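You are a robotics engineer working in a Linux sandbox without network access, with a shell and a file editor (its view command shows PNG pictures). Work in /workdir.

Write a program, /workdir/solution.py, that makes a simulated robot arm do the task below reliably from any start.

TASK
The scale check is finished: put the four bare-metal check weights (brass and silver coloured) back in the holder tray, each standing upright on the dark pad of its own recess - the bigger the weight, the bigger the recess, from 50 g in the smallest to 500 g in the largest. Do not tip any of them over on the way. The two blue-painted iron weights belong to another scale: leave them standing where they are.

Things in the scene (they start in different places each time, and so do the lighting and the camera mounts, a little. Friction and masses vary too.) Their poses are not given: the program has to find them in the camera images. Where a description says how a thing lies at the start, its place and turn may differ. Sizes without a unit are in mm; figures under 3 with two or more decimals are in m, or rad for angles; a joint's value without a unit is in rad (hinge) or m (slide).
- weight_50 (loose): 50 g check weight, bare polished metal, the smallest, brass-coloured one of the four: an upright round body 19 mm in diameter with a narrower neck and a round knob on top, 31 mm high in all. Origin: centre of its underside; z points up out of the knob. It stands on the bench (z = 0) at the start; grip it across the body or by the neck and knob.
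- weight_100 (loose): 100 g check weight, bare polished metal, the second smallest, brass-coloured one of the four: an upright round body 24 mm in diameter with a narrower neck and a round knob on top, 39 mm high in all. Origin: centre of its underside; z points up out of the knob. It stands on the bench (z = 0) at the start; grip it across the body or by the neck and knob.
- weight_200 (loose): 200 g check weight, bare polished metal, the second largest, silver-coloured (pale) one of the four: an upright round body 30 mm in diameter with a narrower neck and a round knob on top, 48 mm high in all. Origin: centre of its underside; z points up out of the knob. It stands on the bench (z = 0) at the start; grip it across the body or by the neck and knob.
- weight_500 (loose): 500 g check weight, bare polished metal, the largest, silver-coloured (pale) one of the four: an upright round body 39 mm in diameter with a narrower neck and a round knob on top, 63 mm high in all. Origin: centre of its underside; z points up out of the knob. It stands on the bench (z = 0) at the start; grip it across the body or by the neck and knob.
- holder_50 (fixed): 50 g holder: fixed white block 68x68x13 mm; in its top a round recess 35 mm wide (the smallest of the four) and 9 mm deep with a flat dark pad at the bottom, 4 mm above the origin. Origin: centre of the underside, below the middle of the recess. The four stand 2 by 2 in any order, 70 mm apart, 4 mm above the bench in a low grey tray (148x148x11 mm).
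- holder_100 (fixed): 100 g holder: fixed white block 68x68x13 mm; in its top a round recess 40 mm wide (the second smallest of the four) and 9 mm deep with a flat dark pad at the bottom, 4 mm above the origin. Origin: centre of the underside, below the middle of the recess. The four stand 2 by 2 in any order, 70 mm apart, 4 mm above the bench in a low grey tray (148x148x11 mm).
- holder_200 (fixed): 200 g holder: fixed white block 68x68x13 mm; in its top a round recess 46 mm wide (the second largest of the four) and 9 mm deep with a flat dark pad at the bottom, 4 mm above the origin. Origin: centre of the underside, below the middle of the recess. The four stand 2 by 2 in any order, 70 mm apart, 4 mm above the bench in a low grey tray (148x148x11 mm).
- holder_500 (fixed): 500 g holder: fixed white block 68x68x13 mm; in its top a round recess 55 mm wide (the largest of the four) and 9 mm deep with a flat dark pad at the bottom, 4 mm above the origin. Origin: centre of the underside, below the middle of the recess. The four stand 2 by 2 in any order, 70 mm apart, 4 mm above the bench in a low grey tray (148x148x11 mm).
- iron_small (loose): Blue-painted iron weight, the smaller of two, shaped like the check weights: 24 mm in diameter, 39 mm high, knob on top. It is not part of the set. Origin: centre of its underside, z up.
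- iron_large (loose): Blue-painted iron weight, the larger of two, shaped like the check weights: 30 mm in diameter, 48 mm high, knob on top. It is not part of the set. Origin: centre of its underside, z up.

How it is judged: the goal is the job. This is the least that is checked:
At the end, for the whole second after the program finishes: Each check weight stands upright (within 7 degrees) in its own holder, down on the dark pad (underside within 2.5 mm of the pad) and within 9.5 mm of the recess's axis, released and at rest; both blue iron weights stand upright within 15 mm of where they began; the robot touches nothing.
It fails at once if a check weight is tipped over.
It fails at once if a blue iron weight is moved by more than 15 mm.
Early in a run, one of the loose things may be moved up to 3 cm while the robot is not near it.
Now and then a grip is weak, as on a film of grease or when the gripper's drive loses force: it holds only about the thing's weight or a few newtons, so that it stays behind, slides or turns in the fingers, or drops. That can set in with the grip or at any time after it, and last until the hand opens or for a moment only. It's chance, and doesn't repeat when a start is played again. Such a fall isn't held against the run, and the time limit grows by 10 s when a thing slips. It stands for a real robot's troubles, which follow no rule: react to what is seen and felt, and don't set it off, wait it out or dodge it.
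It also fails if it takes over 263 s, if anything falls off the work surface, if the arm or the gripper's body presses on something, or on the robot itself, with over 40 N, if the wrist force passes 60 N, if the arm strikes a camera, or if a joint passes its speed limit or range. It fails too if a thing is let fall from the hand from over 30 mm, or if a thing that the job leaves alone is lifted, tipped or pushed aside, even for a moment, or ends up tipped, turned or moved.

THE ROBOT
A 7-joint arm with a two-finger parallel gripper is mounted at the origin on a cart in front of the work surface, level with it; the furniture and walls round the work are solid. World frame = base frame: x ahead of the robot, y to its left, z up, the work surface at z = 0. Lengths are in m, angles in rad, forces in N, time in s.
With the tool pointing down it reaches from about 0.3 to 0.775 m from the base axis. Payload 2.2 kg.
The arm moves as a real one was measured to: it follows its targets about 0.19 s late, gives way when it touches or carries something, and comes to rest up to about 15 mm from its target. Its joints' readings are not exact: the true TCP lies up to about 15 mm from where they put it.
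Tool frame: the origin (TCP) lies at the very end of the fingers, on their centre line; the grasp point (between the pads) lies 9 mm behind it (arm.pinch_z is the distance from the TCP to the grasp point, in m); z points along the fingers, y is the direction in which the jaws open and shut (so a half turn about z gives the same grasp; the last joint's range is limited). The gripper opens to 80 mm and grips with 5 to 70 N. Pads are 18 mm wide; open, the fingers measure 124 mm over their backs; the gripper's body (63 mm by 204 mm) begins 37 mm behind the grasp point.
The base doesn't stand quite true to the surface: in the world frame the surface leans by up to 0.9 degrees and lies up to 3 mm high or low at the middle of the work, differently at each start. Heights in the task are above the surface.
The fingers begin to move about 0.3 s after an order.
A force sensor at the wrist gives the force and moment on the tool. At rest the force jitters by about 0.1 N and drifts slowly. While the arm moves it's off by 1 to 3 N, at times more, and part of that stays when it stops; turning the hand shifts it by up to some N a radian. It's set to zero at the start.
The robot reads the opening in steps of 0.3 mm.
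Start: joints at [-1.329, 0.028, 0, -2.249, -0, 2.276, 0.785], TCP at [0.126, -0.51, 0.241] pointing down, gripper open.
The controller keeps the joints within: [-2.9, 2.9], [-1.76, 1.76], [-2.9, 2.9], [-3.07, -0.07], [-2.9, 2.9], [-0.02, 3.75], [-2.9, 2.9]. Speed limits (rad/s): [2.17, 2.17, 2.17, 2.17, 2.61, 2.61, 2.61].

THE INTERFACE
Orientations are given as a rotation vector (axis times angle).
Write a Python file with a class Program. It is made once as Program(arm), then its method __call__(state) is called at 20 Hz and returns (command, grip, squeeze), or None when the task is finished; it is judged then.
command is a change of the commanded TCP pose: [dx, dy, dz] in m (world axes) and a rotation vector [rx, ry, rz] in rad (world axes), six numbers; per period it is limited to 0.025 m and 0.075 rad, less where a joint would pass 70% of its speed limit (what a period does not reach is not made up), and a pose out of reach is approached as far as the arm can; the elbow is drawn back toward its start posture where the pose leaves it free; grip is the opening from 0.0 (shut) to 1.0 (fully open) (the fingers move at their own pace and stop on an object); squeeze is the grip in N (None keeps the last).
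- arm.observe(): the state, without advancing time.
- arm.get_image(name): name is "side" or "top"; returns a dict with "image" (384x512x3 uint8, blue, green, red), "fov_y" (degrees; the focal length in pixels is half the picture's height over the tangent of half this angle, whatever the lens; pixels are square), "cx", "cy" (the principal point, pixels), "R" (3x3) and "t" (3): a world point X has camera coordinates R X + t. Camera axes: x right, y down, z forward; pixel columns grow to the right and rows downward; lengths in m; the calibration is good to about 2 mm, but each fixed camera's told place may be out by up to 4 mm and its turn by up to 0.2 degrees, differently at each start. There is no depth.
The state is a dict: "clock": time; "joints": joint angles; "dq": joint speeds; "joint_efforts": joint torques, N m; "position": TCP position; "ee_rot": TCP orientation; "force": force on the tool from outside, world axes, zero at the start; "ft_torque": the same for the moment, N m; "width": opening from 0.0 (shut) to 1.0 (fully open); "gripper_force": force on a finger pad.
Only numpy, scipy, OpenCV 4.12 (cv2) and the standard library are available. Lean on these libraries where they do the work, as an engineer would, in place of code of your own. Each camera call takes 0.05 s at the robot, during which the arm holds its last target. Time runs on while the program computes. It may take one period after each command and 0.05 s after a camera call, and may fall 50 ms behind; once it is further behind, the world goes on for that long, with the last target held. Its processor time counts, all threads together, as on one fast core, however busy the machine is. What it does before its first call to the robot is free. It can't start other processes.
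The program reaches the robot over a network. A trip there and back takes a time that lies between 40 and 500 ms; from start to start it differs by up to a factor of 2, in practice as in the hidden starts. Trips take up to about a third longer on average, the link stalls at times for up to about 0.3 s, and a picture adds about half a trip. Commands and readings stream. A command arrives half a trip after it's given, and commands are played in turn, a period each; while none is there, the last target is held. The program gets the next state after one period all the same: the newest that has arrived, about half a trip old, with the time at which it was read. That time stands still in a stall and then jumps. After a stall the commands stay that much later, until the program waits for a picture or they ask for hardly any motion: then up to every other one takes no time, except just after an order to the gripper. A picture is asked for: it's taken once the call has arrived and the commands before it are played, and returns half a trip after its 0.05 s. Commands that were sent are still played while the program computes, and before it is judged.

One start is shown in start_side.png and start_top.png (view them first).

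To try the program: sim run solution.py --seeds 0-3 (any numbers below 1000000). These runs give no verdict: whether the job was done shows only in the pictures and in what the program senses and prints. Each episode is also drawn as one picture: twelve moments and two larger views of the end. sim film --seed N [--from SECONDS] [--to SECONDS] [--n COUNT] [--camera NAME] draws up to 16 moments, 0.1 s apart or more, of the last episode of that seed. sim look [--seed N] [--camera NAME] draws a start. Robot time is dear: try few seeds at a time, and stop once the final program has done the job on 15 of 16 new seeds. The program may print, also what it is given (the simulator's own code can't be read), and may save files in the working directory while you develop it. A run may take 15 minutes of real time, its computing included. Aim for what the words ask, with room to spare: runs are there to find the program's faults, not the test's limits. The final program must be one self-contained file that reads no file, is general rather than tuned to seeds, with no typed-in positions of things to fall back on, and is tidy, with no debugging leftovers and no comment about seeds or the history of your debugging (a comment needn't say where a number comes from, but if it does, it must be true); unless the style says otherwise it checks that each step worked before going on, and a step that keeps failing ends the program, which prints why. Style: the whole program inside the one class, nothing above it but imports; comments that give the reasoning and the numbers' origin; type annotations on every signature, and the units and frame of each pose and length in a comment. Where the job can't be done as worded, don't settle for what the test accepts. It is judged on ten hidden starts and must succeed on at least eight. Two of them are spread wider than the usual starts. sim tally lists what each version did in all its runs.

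View /workdir/start_side.png

View /workdir/start_top.png

```bash
cd /workdir; ls -la; sim --help; sim run --help; sim look --help; sim film --help; nproc; python3 -V
```

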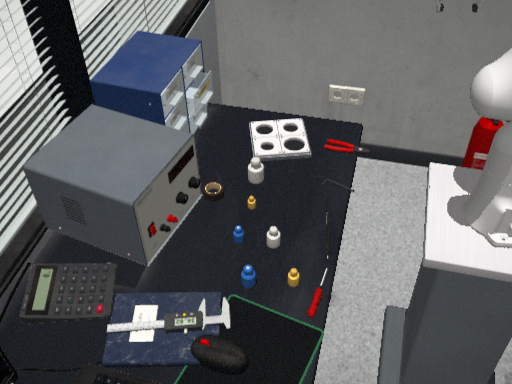

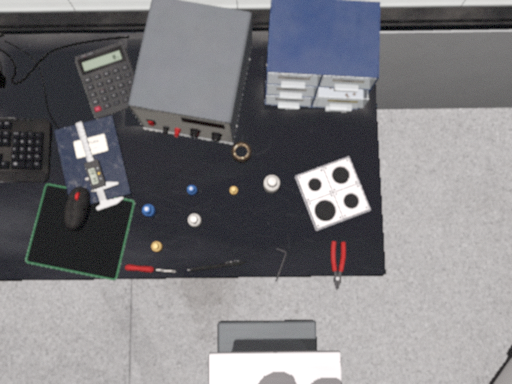

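```text
total 648
drwxr-xr-x  3 agent agent   4096 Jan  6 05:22 .
drwxr-xr-x 23 root  root    4096 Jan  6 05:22 ..
drwxr-xr-x  2 agent agent   4096 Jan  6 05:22 pics
-rw-r--r--  1 agent agent 342826 Jan  1  1970 start_side.png
-rw-r--r--  1 agent agent 303719 Jan  1  1970 start_top.png
usage: sim [-h] {run,look,film,tally} ...

positional arguments:
  {run,look,film,tally}

options:
  -h, --help            show this help message and exit
usage: sim run [-h] [--seeds SEEDS] [--film] program

positional arguments:
  program

options:
  -h, --help     show this help message and exit
  --seeds SEEDS
  --film
usage: sim look [-h] [--seed SEED] [--camera CAMERA]

options:
  -h, --help       show this help message and exit
  --seed SEED
  --camera CAMERA
usage: sim film [-h] [--seed SEED] [--from START] [--to STOP] [--n N]
                [--camera CAMERA]

options:
  -h, --help       show this help message and exit
  --seed SEED
  --from START
  --to STOP
  --n N
  --camera CAMERA
4
Python 3.13.15
```

```bash
cd /workdir; for s in 0 1 2; do sim look --seed $s; done; ls pics; sim tally; python3 -c "import matplotlib" ; python3 -c "import scipy; print(scipy.__version__)"
```

```text
picture: /workdir/pics/look_1.png
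picture: /workdir/pics/look_2.png
picture: /workdir/pics/look_3.png
look_1.png
look_2.png
look_3.png
no runs yet
1.16.1
Traceback (most recent call last):
  File "<string>", line 1, in <module>
    import matplotlib
ModuleNotFoundError: No module named 'matplotlib'
```

View /workdir/pics/look_1.png

View /workdir/pics/look_2.png

View /workdir/pics/look_3.png

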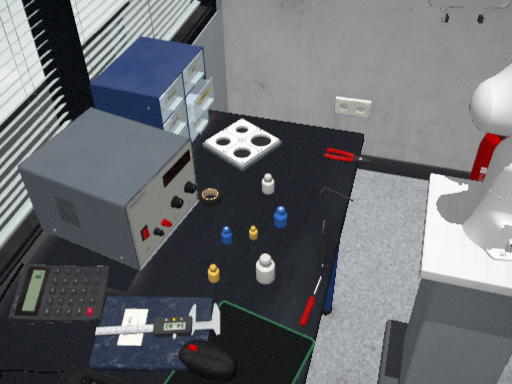

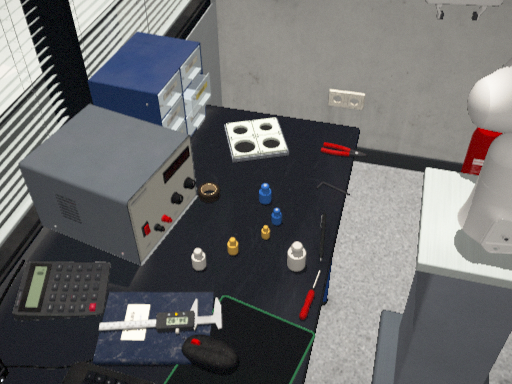

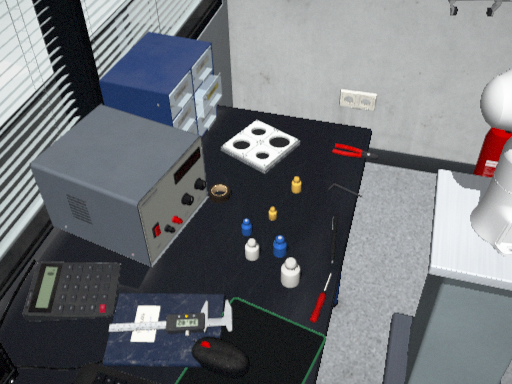

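```bash
cd /workdir; mkdir -p data; cat > cap.py <<'E'
import pickle, os, time, numpy as np
class Program:
    def __init__(s, arm):
        s.arm=arm
    def __call__(s, st):
        a=s.arm
        d={'st':st,'im':[{n:a.get_image(n) for n in('top','side')} for _ in range(2)],'st2':a.observe()}
        n=len(os.listdir('/workdir/data'))
        pickle.dump(d,open('/workdir/data/cap_%d_%d.pk'%(n,time.time()*1000%1e6),'wb'))
        print(n, [x for x in dir(a) if x[0]!='_'], a.pinch_z, st, d['st2']['clock'])
        for k,v in d['im'][0].items(): print(k,{q:w for q,w in v.items() if q!='image'}, -np.array(v['R']).T@v['t'])
        return None
E
time sim run cap.py --seeds 0-1; ls data pics
```

```text
seed 0: ran (3.23 s)
  peaks (forces smoothed over 0.04 s; joint_speed as a share of its limit): {'wrist_N': 0.07, 'joint_speed': 0.0}
  printed:
    1 ['PlanningError', 'get_image', 'observe', 'pinch_z'] 0.0088 {'clock': 0.0, 'joints': array([-1.32905839e+00,  2.65923108e-02,  1.10881297e-04, -2.24814466e+00,
           -7.09973118e-08,  2.27646149e+00,  7.85406397e-01]), 'dq': array([-0.00285698, -0.00117241, -0.0022264 , -0.00038116,  0.00107197,
            0.00421524,  0.00041363]), 'joint_efforts': array([-6.84759995e-02, -2.86952882e+01, -1.71892039e-02,  2.07456790e+01,
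            4.75090202e-01,  2.21786200e+00, -3.41282580e-02]), 'position': array([ 0.12582517, -0.51007942,  0.24200127]), 'ee_rot': array([ 2.47234678e+00, -1.93660401e+00,  2.13462183e-03]), 'force': array([0., 0., 0.]), 'ft_torque': array([-0.00190081, -0.00122952, -0.00285913]), 'gripper_force': 0.0, 'width': 0.9994285714285716} 1.7917
    top {'fov_y': 39.57004966466576, 'cx': 250.81263491542506, 'cy': 186.94592818520204, 'R': array([[ 0.00405201, -0.99997332, -0.00607777],
           [-0.98971912, -0.00314137, -0.14299018],
           [ 0.14296727,  0.00659468, -0.98970545]]), 't': array([0.07769294, 0.5509041 , 1.27565283])} [0.36254891 0.07100894 1.34176663]
    side {'fov_y': 37.02753083350614, 'cx': 258.6315126555785, 'cy': 186.03137069315218, 'R': array([[-0.96206221, -0.27252451, -0.01291103],
           [-0.17644462,  0.65758167, -0.73242996],
           [ 0.20809517, -0.7023651 , -0.68071996]]), 't': array([0.52567557, 0.09165135, 1.2819955 ])} [0.25512691 0.98342013 0.94659513]
seed 1: ran (2.78 s)
  peaks (forces smoothed over 0.04 s; joint_speed as a share of its limit): {'wrist_N': 0.07, 'joint_speed': 0.0}
  printed:
    0 ['PlanningError', 'get_image', 'observe', 'pinch_z'] 0.0088 {'clock': 0.0, 'joints': array([-1.32909921e+00,  2.65917116e-02,  1.00785694e-04, -2.24815074e+00,
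            9.94411551e-07,  2.27647170e+00,  7.85398178e-01]), 'dq': array([-0.00243114, -0.00112273,  0.00321651,  0.00207883,  0.00196447,
            0.00202218,  0.00131667]), 'joint_efforts': array([  0.35846817, -28.81755028,   0.39905022,  20.69339723,
             0.4757254 ,   2.20939842,  -0.034997  ]), 'position': array([ 0.12579925, -0.51008564,  0.24199985]), 'ee_rot': array([ 2.47230277e+00, -1.93665608e+00,  2.14094599e-03]), 'force': array([0., 0., 0.]), 'ft_torque': array([ 0.00282141, -0.00645526,  0.00190986]), 'gripper_force': 0.0, 'width': 0.9994285714285716} 1.3667
    top {'fov_y': 39.57004966466576, 'cx': 250.81263491542506, 'cy': 186.94592818520204, 'R': array([[-0.01918141, -0.99979308,  0.00677324],
           [-0.99414784,  0.01835189, -0.10645788],
           [ 0.10631155, -0.00877562, -0.99429414]]), 't': array([0.07009521, 0.51994808, 1.2904818 ])} [0.38105666 0.07186344 1.3379963 ]
    side {'fov_y': 37.02753083350614, 'cx': 258.6315126555785, 'cy': 186.03137069315218, 'R': array([[-0.96693107, -0.25496072,  0.00627167],
           [-0.17976922,  0.66391388, -0.72587973],
           [ 0.18090697, -0.70300312, -0.68779305]]), 't': array([0.52317631, 0.08691021, 1.31093513])} [0.2843419  0.99728    0.96145724]
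2 run
data:
cap_0_43831.pk
cap_1_44198.pk

pics:
look_1.png
look_2.png
look_3.png

real	0m6.515s
user	0m0.049s
sys	0m0.016s
```

```bash
cd /workdir; sim run cap.py --seeds 2-13 | grep -E "^seed|^    [0-9]+ \[" | cut -c1-30; cat > v.py <<'E'
import pickle,glob,cv2,numpy as np
fs=sorted(glob.glob('data/cap*'),key=lambda f:int(f.split('_')[1]))
T=[];S=[]
for f in fs:
    d=pickle.load(open(f,'rb')); T.append(d['im'][0]['top']['image'][100:300,100:400]); S.append(d['im'][0]['side']['image'][100:320,160:380])
print([round(pickle.load(open(f,'rb'))['st2']['clock'],2) for f in fs])
def grid(L,n):
    L=L+[L[0]*0]*(-len(L)%n)
    return np.vstack([np.hstack(L[i:i+n]) for i in range(0,len(L),n)])
cv2.imwrite('T.png',cv2.resize(grid(T,4),None,fx=1.5,fy=1.5)); cv2.imwrite('S.png',cv2.resize(grid(S,5),None,fx=1.5,fy=1.5))
d=pickle.load(open(fs[0],'rb'))
cv2.imwrite('Z.png',np.vstack([cv2.resize(d['im'][0]['top']['image'][130:280,120:390],None,fx=5,fy=5,interpolation=0),cv2.resize(d['im'][0]['side']['image'][110:290,130:400],None,fx=5,fy=5,interpolation=0)]))
E
python3 v.py
```

View /workdir/T.png

View /workdir/S.png

View /workdir/Z.png

```text
seed 2: ran (2.86 s)
    2 ['PlanningError', 'get_i
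seed 3: ran (2.83 s)
    3 ['PlanningError', 'get_i
seed 4: ran (2.82 s)
    4 ['PlanningError', 'get_i
seed 5: ran (3.34 s)
    5 ['PlanningError', 'get_i
seed 6: ran (3.03 s)
    6 ['PlanningError', 'get_i
seed 7: ran (2.99 s)
    7 ['PlanningError', 'get_i
seed 8: ran (2.98 s)
    9 ['PlanningError', 'get_i
seed 9: ran (3.16 s)
    8 ['PlanningError', 'get_i
seed 10: ran (3.27 s)
    10 ['PlanningError', 'get_
seed 11: ran (2.78 s)
    11 ['PlanningError', 'get_
seed 12: ran (3.79 s)
    12 ['PlanningError', 'get_
seed 13: ran (3.08 s)
    13 ['PlanningError', 'get_
[1.37, 1.79, 1.45, 1.43, 1.41, 1.89, 1.6, 1.57, 1.73, 1.57, 1.83, 1.37, 2.3, 1.65]
```

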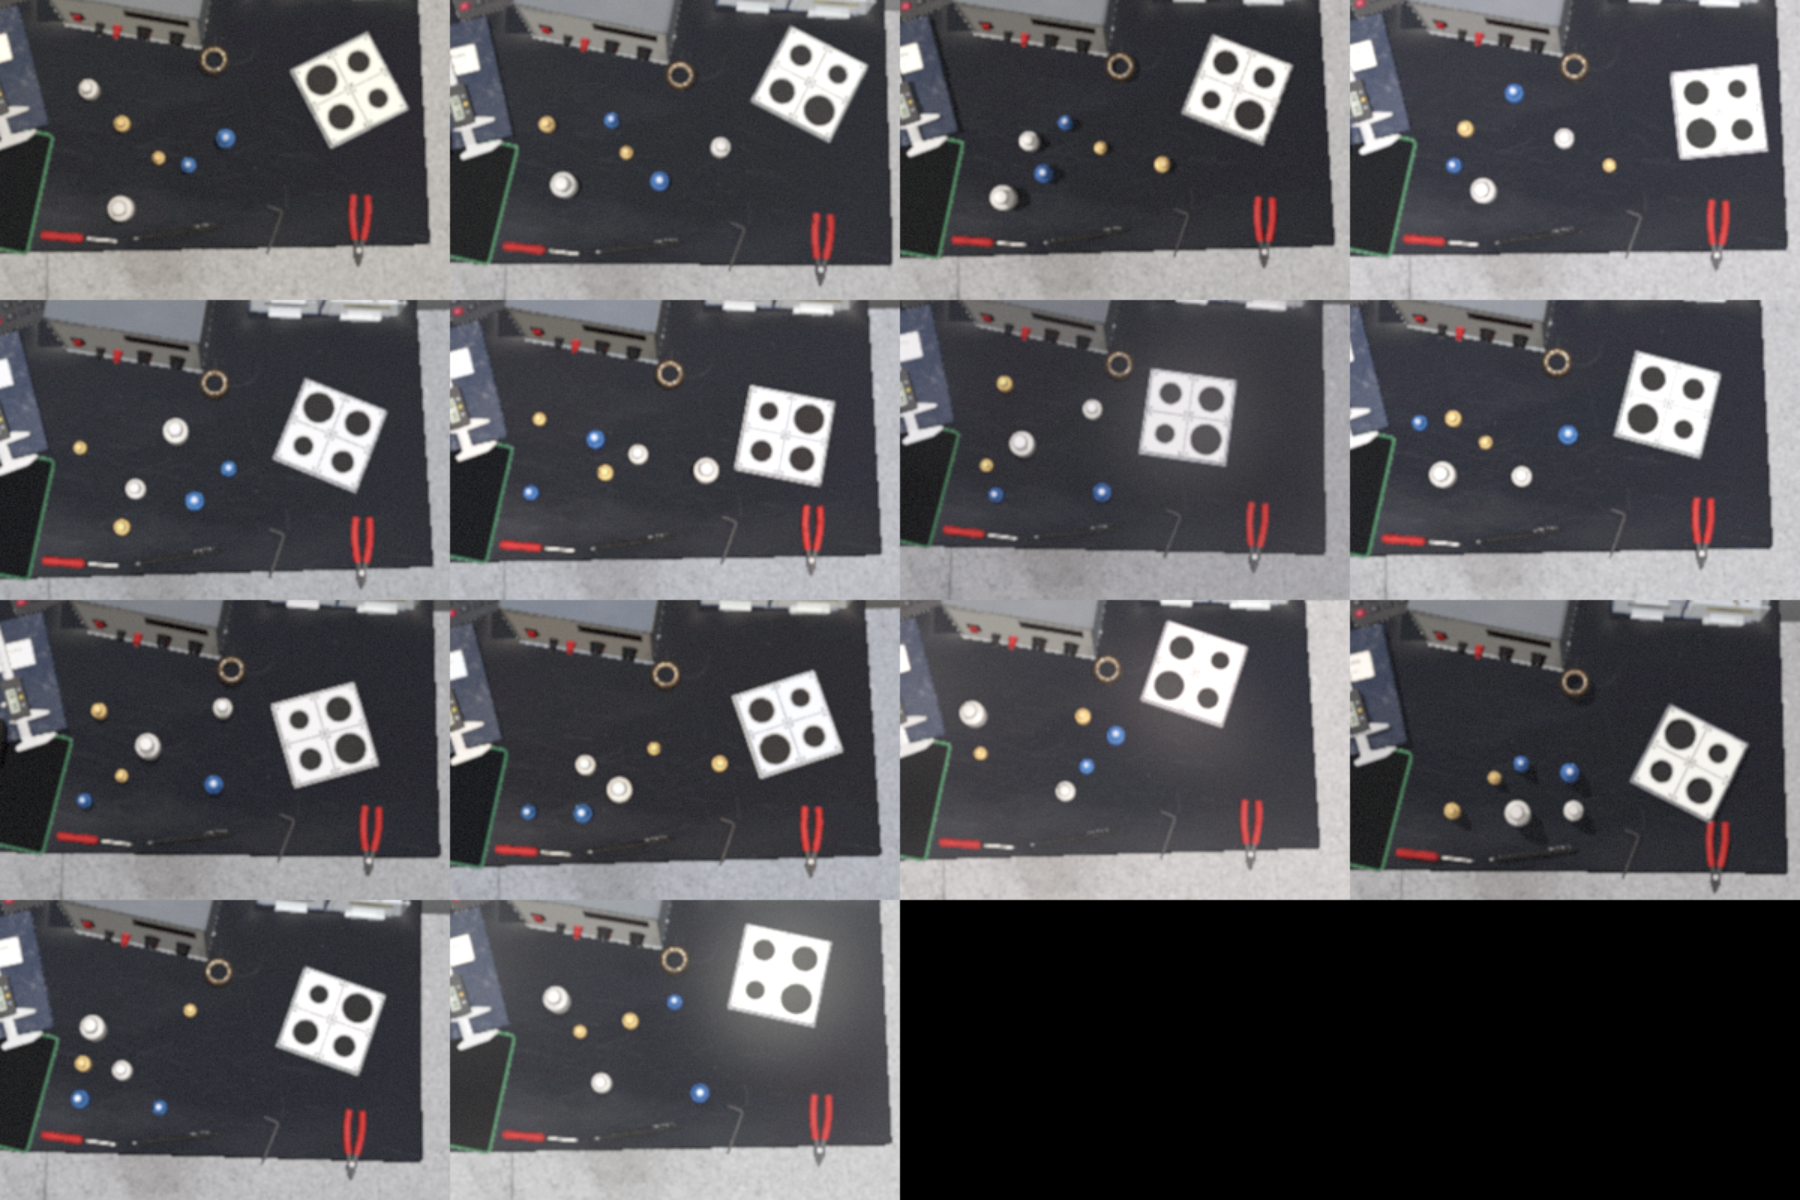

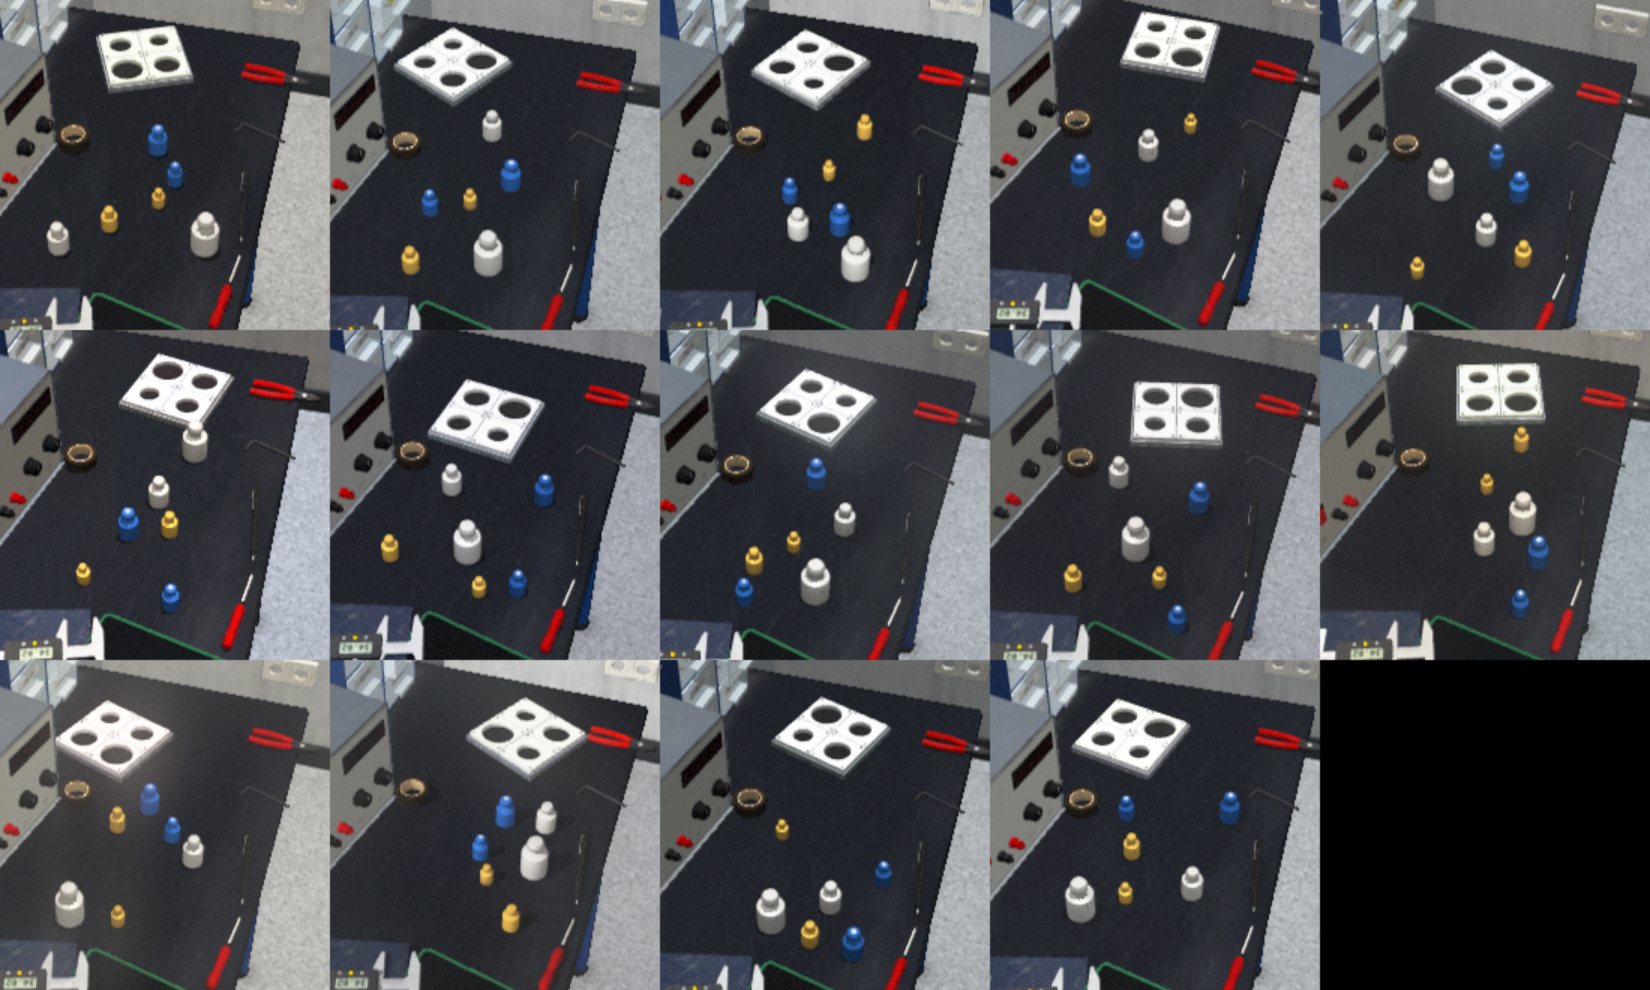

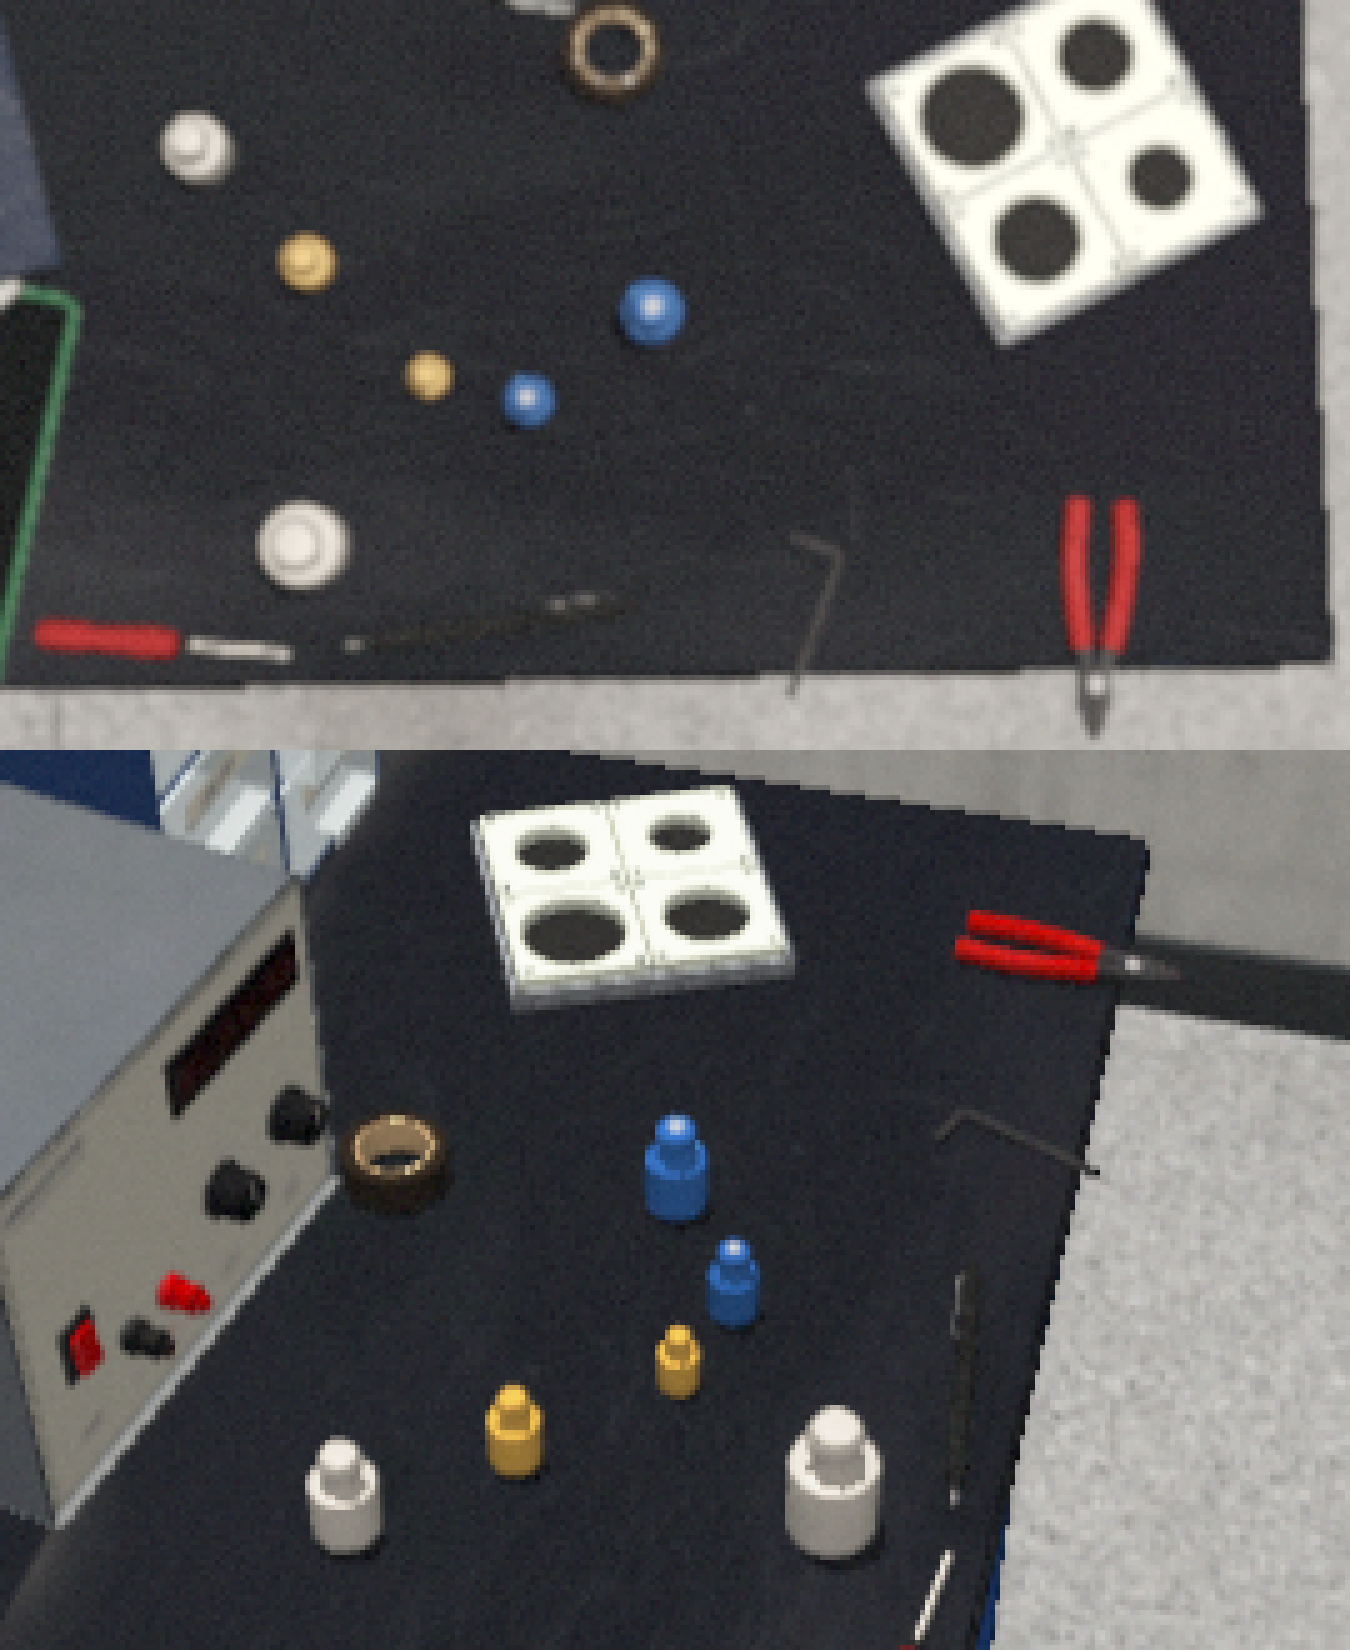

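```bash
cd /workdir; mkdir -p ex; cat > ex1.py <<'E'
import pickle, os, time, numpy as np
from scipy.spatial.transform import Rotation as Rot
class Program:
    def __init__(s, arm):
        s.arm=arm; s.g=s.run(); s.log=[]; s.shots=[]; s.grip=1.0; s.cp=None
    def __call__(s, st):
        s.st=st
        if s.cp is None: s.cp=st['position'].copy(); s.cR=Rot.from_rotvec(st['ee_rot'])
        c=next(s.g,None)
        if c is None:
            pickle.dump((s.log,s.shots),open('/workdir/ex/e1_%d.pk'%(time.time()*1000%1e6),'wb')); return None
        s.cp=s.cp+c[:3]; s.cR=Rot.from_rotvec(c[3:])*s.cR
        s.log.append((st,s.cp.copy(),s.cR.as_rotvec(),s.grip))
        return c,s.grip,30
    def move(s,p,yaw,v=0.25):
        R=Rot.from_euler('z',yaw,degrees=True)*Rot.from_euler('x',np.pi)
        d=np.r_[np.array(p)-s.cp,(R*s.cR.inv()).as_rotvec()]
        n=int(max(np.linalg.norm(d[:3])/v,np.linalg.norm(d[3:])/0.8,0.2)*30)
        u=(1-np.cos(np.linspace(0,np.pi,n+1)))/2
        for k in np.diff(u): yield d*k
    def wait(s,n):
        for _ in range(n): yield np.zeros(6)
    def shot(s):
        im={n:s.arm.get_image(n) for n in('top','side')}
        st=s.arm.observe(); s.shots.append((st,im))
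        print(round(st['clock'],2),np.round((st['position']-s.cp)*1000,1),np.round((Rot.from_rotvec(st['ee_rot'])*s.cR.inv()).as_rotvec(degrees=True),2),st['force'].round(1))
    def run(s):
        s.shot()
        for p,y,g in [((.4,-.3,.24),-76,1),((.5,-.2,.11),-76,1),((.5,-.2,.11),-76,.4),((.5,-.2,.11),-76,0),((.5,0,.11),-76,.6),((.5,.2,.11),-76,.6),((.42,.2,.11),-76,.6),((.5,.1,.11),-40,.6),((.5,.1,.11),0,.6),((.5,-.1,.11),0,.6),((.5,-.1,.11),-120,.6)]:
            s.grip=g
            yield from s.move(p,y); yield from s.wait(20); s.shot()
        for k in range(5):
            yield from s.move(s.cp+[.002,.002,-.002],-120); yield from s.wait(16)
        for k in range(5):
            yield from s.move(s.cp-[.002,.002,-.002],-120); yield from s.wait(16)
E
sim run ex1.py --seeds 0; cat > v2.py <<'E'
import pickle,glob,cv2,numpy as np
log,shots=pickle.load(open(sorted(glob.glob('ex/e1*'))[0],'rb'))
def proj(c,X):
    f=192/np.tan(np.radians(c['fov_y'])/2); x=c['R']@X+c['t']; return np.array([c['cx']+f*x[0]/x[2],c['cy']+f*x[1]/x[2]])
for n in('top','side'):
    L=[]
    for st,im in shots:
        u=proj(im[n],st['position']); I=cv2.getRectSubPix(im[n]['image'],(151,151),(float(round(u[0])),float(round(u[1])-(20 if n=='side' else 0))))
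        I=cv2.resize(I,None,fx=3,fy=3,interpolation=cv2.INTER_CUBIC); cv2.circle(I,(226,226+(60 if n=='side' else 0)),2,(0,0,255),-1); L.append(I)
    cv2.imwrite(n+'.png',np.vstack([np.hstack(L[i:i+4]) for i in (0,4,8)]))
for st,cp,cr,g in log[-225::4]: print(round(st['clock'],2),(cp*1000).round(1),(st['position']*1000).round(1),st['force'].round(1))
E
python3 v2.py
```

View /workdir/top.png

View /workdir/side.png

```text
seed 0: ran (49.62 s)
  peaks (forces smoothed over 0.04 s; joint_speed as a share of its limit): {'wrist_N': 1.93, 'joint_speed': 0.44}
  printed:
    0.82 [-0. -0.  0.] [-0. -0.  0.] [-0.  -0.3 -0. ]
    4.85 [-5.1  2.5  1.1] [0.18 0.59 0.88] [-0.2 -0.  -0.2]
    7.97 [-4.3  0.8  0.7] [0.17 0.82 0.53] [-0.1  0.2 -0.2]
    10.25 [-4.3  0.4  0.2] [-0.19  1.01  0.15] [-0.2 -0.   0.2]
    12.53 [-4.1  0.7  0.1] [-0.22  1.05 -0.21] [-0.1  0.2 -0. ]
    15.69 [ 3.7 -1.8 -4.1] [-0.03  1.16  0.67] [-0.3 -0.1 -0.1]
    18.89 [-0.5 -2.1  0.1] [ 0.53 -0.76  0.37] [-0.   0.1  0.1]
    21.33 [ 4.4 -1.7 -3.4] [-0.77  0.87  0.69] [ 0.3  0.1 -0.1]
    24.45 [-0.4 -2.1  0.2] [-0.37 -1.05 -0.25] [-0.8 -0.2 -0.1]
    27.76 [-0.4 -0.7  0.6] [ 0.18 -0.99 -0.61] [-1.5 -0.5 -0.2]
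    31.15 [-0.3 -0.5  0.7] [-0.94 -0.84 -0.07] [-1.4 -0.7  0.2]
    37.01 [-1.   0.3 -0.1] [-0.   -0.85  0.69] [ 0.8 -0.3  0.1]
seed 0 drawn, picture: /workdir/pics/film_15_0.png
1 run
35.79 [ 500. -100.  110.] [ 499.1 -100.6  110.4] [ 0.7 -0.2  0.1]
35.99 [ 500. -100.  110.] [ 499.1 -100.2  110.3] [ 0.5 -0.6  0.2]
37.17 [501.5 -98.5 108.5] [499.  -99.7 109.9] [ 0.7 -0.4  0.2]
37.35 [502. -98. 108.] [499.  -99.7 109.9] [ 0.4 -0.4  0.1]
37.55 [502. -98. 108.] [499.1 -99.2 109.8] [ 0.8 -0.7 -0. ]
37.76 [502. -98. 108.] [499.8 -97.3 109.2] [ 0.7 -0.6  0.2]
37.94 [502. -98. 108.] [500.1 -96.8 108.7] [ 0.6 -0.4  0.5]
38.17 [502.5 -97.5 107.5] [500.2 -96.9 108.6] [ 0.7 -0.6  0.1]
38.37 [504. -96. 106.] [500.3 -96.8 108.6] [ 1.  -0.7  0.3]
38.56 [504. -96. 106.] [500.3 -96.6 108.5] [ 0.9 -0.7  0.1]
38.76 [504. -96. 106.] [501.  -95.5 108. ] [ 1.1 -0.7  0.3]
38.97 [504. -96. 106.] [501.9 -94.3 106.9] [ 1.  -0.2 -0. ]
39.16 [504. -96. 106.] [502.  -94.5 106.7] [ 0.8 -0.3 -0. ]
39.36 [505.5 -94.5 104.5] [502.1 -94.7 106.7] [ 0.8 -0.1  0.1]
39.56 [506. -94. 104.] [502.1 -94.6 106.7] [ 0.8 -0.3 -0. ]
39.76 [506. -94. 104.] [502.2 -94.3 106.6] [ 0.6 -0.5  0.3]
39.96 [506. -94. 104.] [503.2 -92.8 105.6] [ 0.6  0.  -0. ]
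40.16 [506. -94. 104.] [503.7 -92.3 104.9] [ 0.7 -0.3 -0.1]
40.35 [506.5 -93.5 103.5] [503.8 -92.6 104.8] [ 0.9 -0.5 -0.2]
40.55 [508. -92. 102.] [503.8 -92.7 104.8] [ 0.9 -0.4 -0.1]
40.76 [508. -92. 102.] [503.8 -92.6 104.8] [ 0.8 -0.3 -0. ]
40.96 [508. -92. 102.] [504.5 -91.6 104.3] [ 0.8 -0.5  0.3]
41.16 [508. -92. 102.] [505.3 -90.4 103.3] [ 1.  -0.6  0.2]
41.36 [508. -92. 102.] [505.6 -90.5 102.9] [ 0.7 -0.3 -0.1]
41.56 [509.5 -90.5 100.5] [505.6 -90.7 103. ] [ 0.7 -0.3  0.1]
41.76 [510. -90. 100.] [505.6 -90.6 103. ] [ 0.8 -0.1  0. ]
41.95 [510. -90. 100.] [505.8 -90.4 102.9] [ 0.8 -0.6 -0. ]
42.15 [510. -90. 100.] [506.7 -88.9 101.9] [ 0.9 -0.3 -0. ]
42.37 [510. -90. 100.] [507.3 -88.4 101.1] [ 0.8 -0.5 -0. ]
42.57 [509.5 -90.5 100.5] [507.4 -88.6 101.1] [ 0.7 -0.6 -0.1]
42.75 [508. -92. 102.] [507.4 -88.6 101.1] [ 0.6 -0.4 -0.2]
42.96 [508. -92. 102.] [507.4 -88.7 101.1] [ 0.9 -0.4  0. ]
43.16 [508. -92. 102.] [507.2 -89.7 101.1] [ 0.9 -0.3 -0. ]
43.34 [508. -92. 102.] [507.  -91.  101.1] [ 0.7 -0.5 -0.1]
43.55 [508. -92. 102.] [507.  -90.9 101.1] [ 0.8 -0.2 -0.1]
43.76 [506.5 -93.5 103.5] [507.  -90.8 101.1] [ 0.7 -0.2  0.1]
43.88 [506. -94. 104.] [507.  -90.8 101.1] [ 0.8 -0.4  0. ]
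44.16 [506. -94. 104.] [506.9 -91.1 101.1] [ 0.7 -0.2 -0. ]
44.34 [506. -94. 104.] [506.7 -92.2 101.1] [ 0.4 -0.2 -0.2]
44.56 [506. -94. 104.] [506.5 -93.2 101.1] [ 0.7 -0.3  0. ]
44.74 [505.5 -94.5 104.5] [506.6 -93.1 101.1] [ 0.4 -0.3 -0.3]
44.95 [504. -96. 106.] [506.6 -93.  101.1] [ 0.7 -0.3 -0. ]
45.17 [504. -96. 106.] [506.6 -93.1 101. ] [ 0.6 -0.3 -0.3]
45.35 [504. -96. 106.] [506.4 -94.  101. ] [ 0.6 -0.5  0. ]
45.56 [504. -96. 106.] [506.1 -95.4 101. ] [ 0.6 -0.7 -0. ]
45.76 [504. -96. 106.] [506.1 -95.4 101. ] [ 0.6 -0.3 -0. ]
45.96 [502.5 -97.5 107.5] [506.2 -95.2 101. ] [ 1.  -0.3 -0.3]
46.16 [502. -98. 108.] [506.1 -95.2 101. ] [ 0.7 -0.3 -0.3]
46.36 [502. -98. 108.] [506.1 -95.6 101. ] [ 0.6 -0.2 -0.2]
46.56 [502. -98. 108.] [506.  -97.2 101.6] [ 1.  -0.6 -0.1]
46.77 [502. -98. 108.] [506.2 -97.7 102.1] [ 0.7 -0.5  0. ]
46.94 [501.5 -98.5 108.5] [506.2 -97.5 102.1] [ 0.8 -0.4  0. ]
47.16 [ 500. -100.  110.] [506.2 -97.5 102.1] [ 0.9 -0.4  0. ]
47.34 [ 500. -100.  110.] [506.2 -97.5 102.1] [ 0.8 -0.4 -0. ]
47.56 [ 500. -100.  110.] [506.3 -98.6 102.8] [ 0.9 -0.4 -0.3]
47.75 [ 500. -100.  110.] [ 506.6 -100.   104. ] [ 0.7 -0.4 -0.1]
47.94 [ 500. -100.  110.] [ 506.6 -100.   104.2] [ 0.8 -0.4  0.2]
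```

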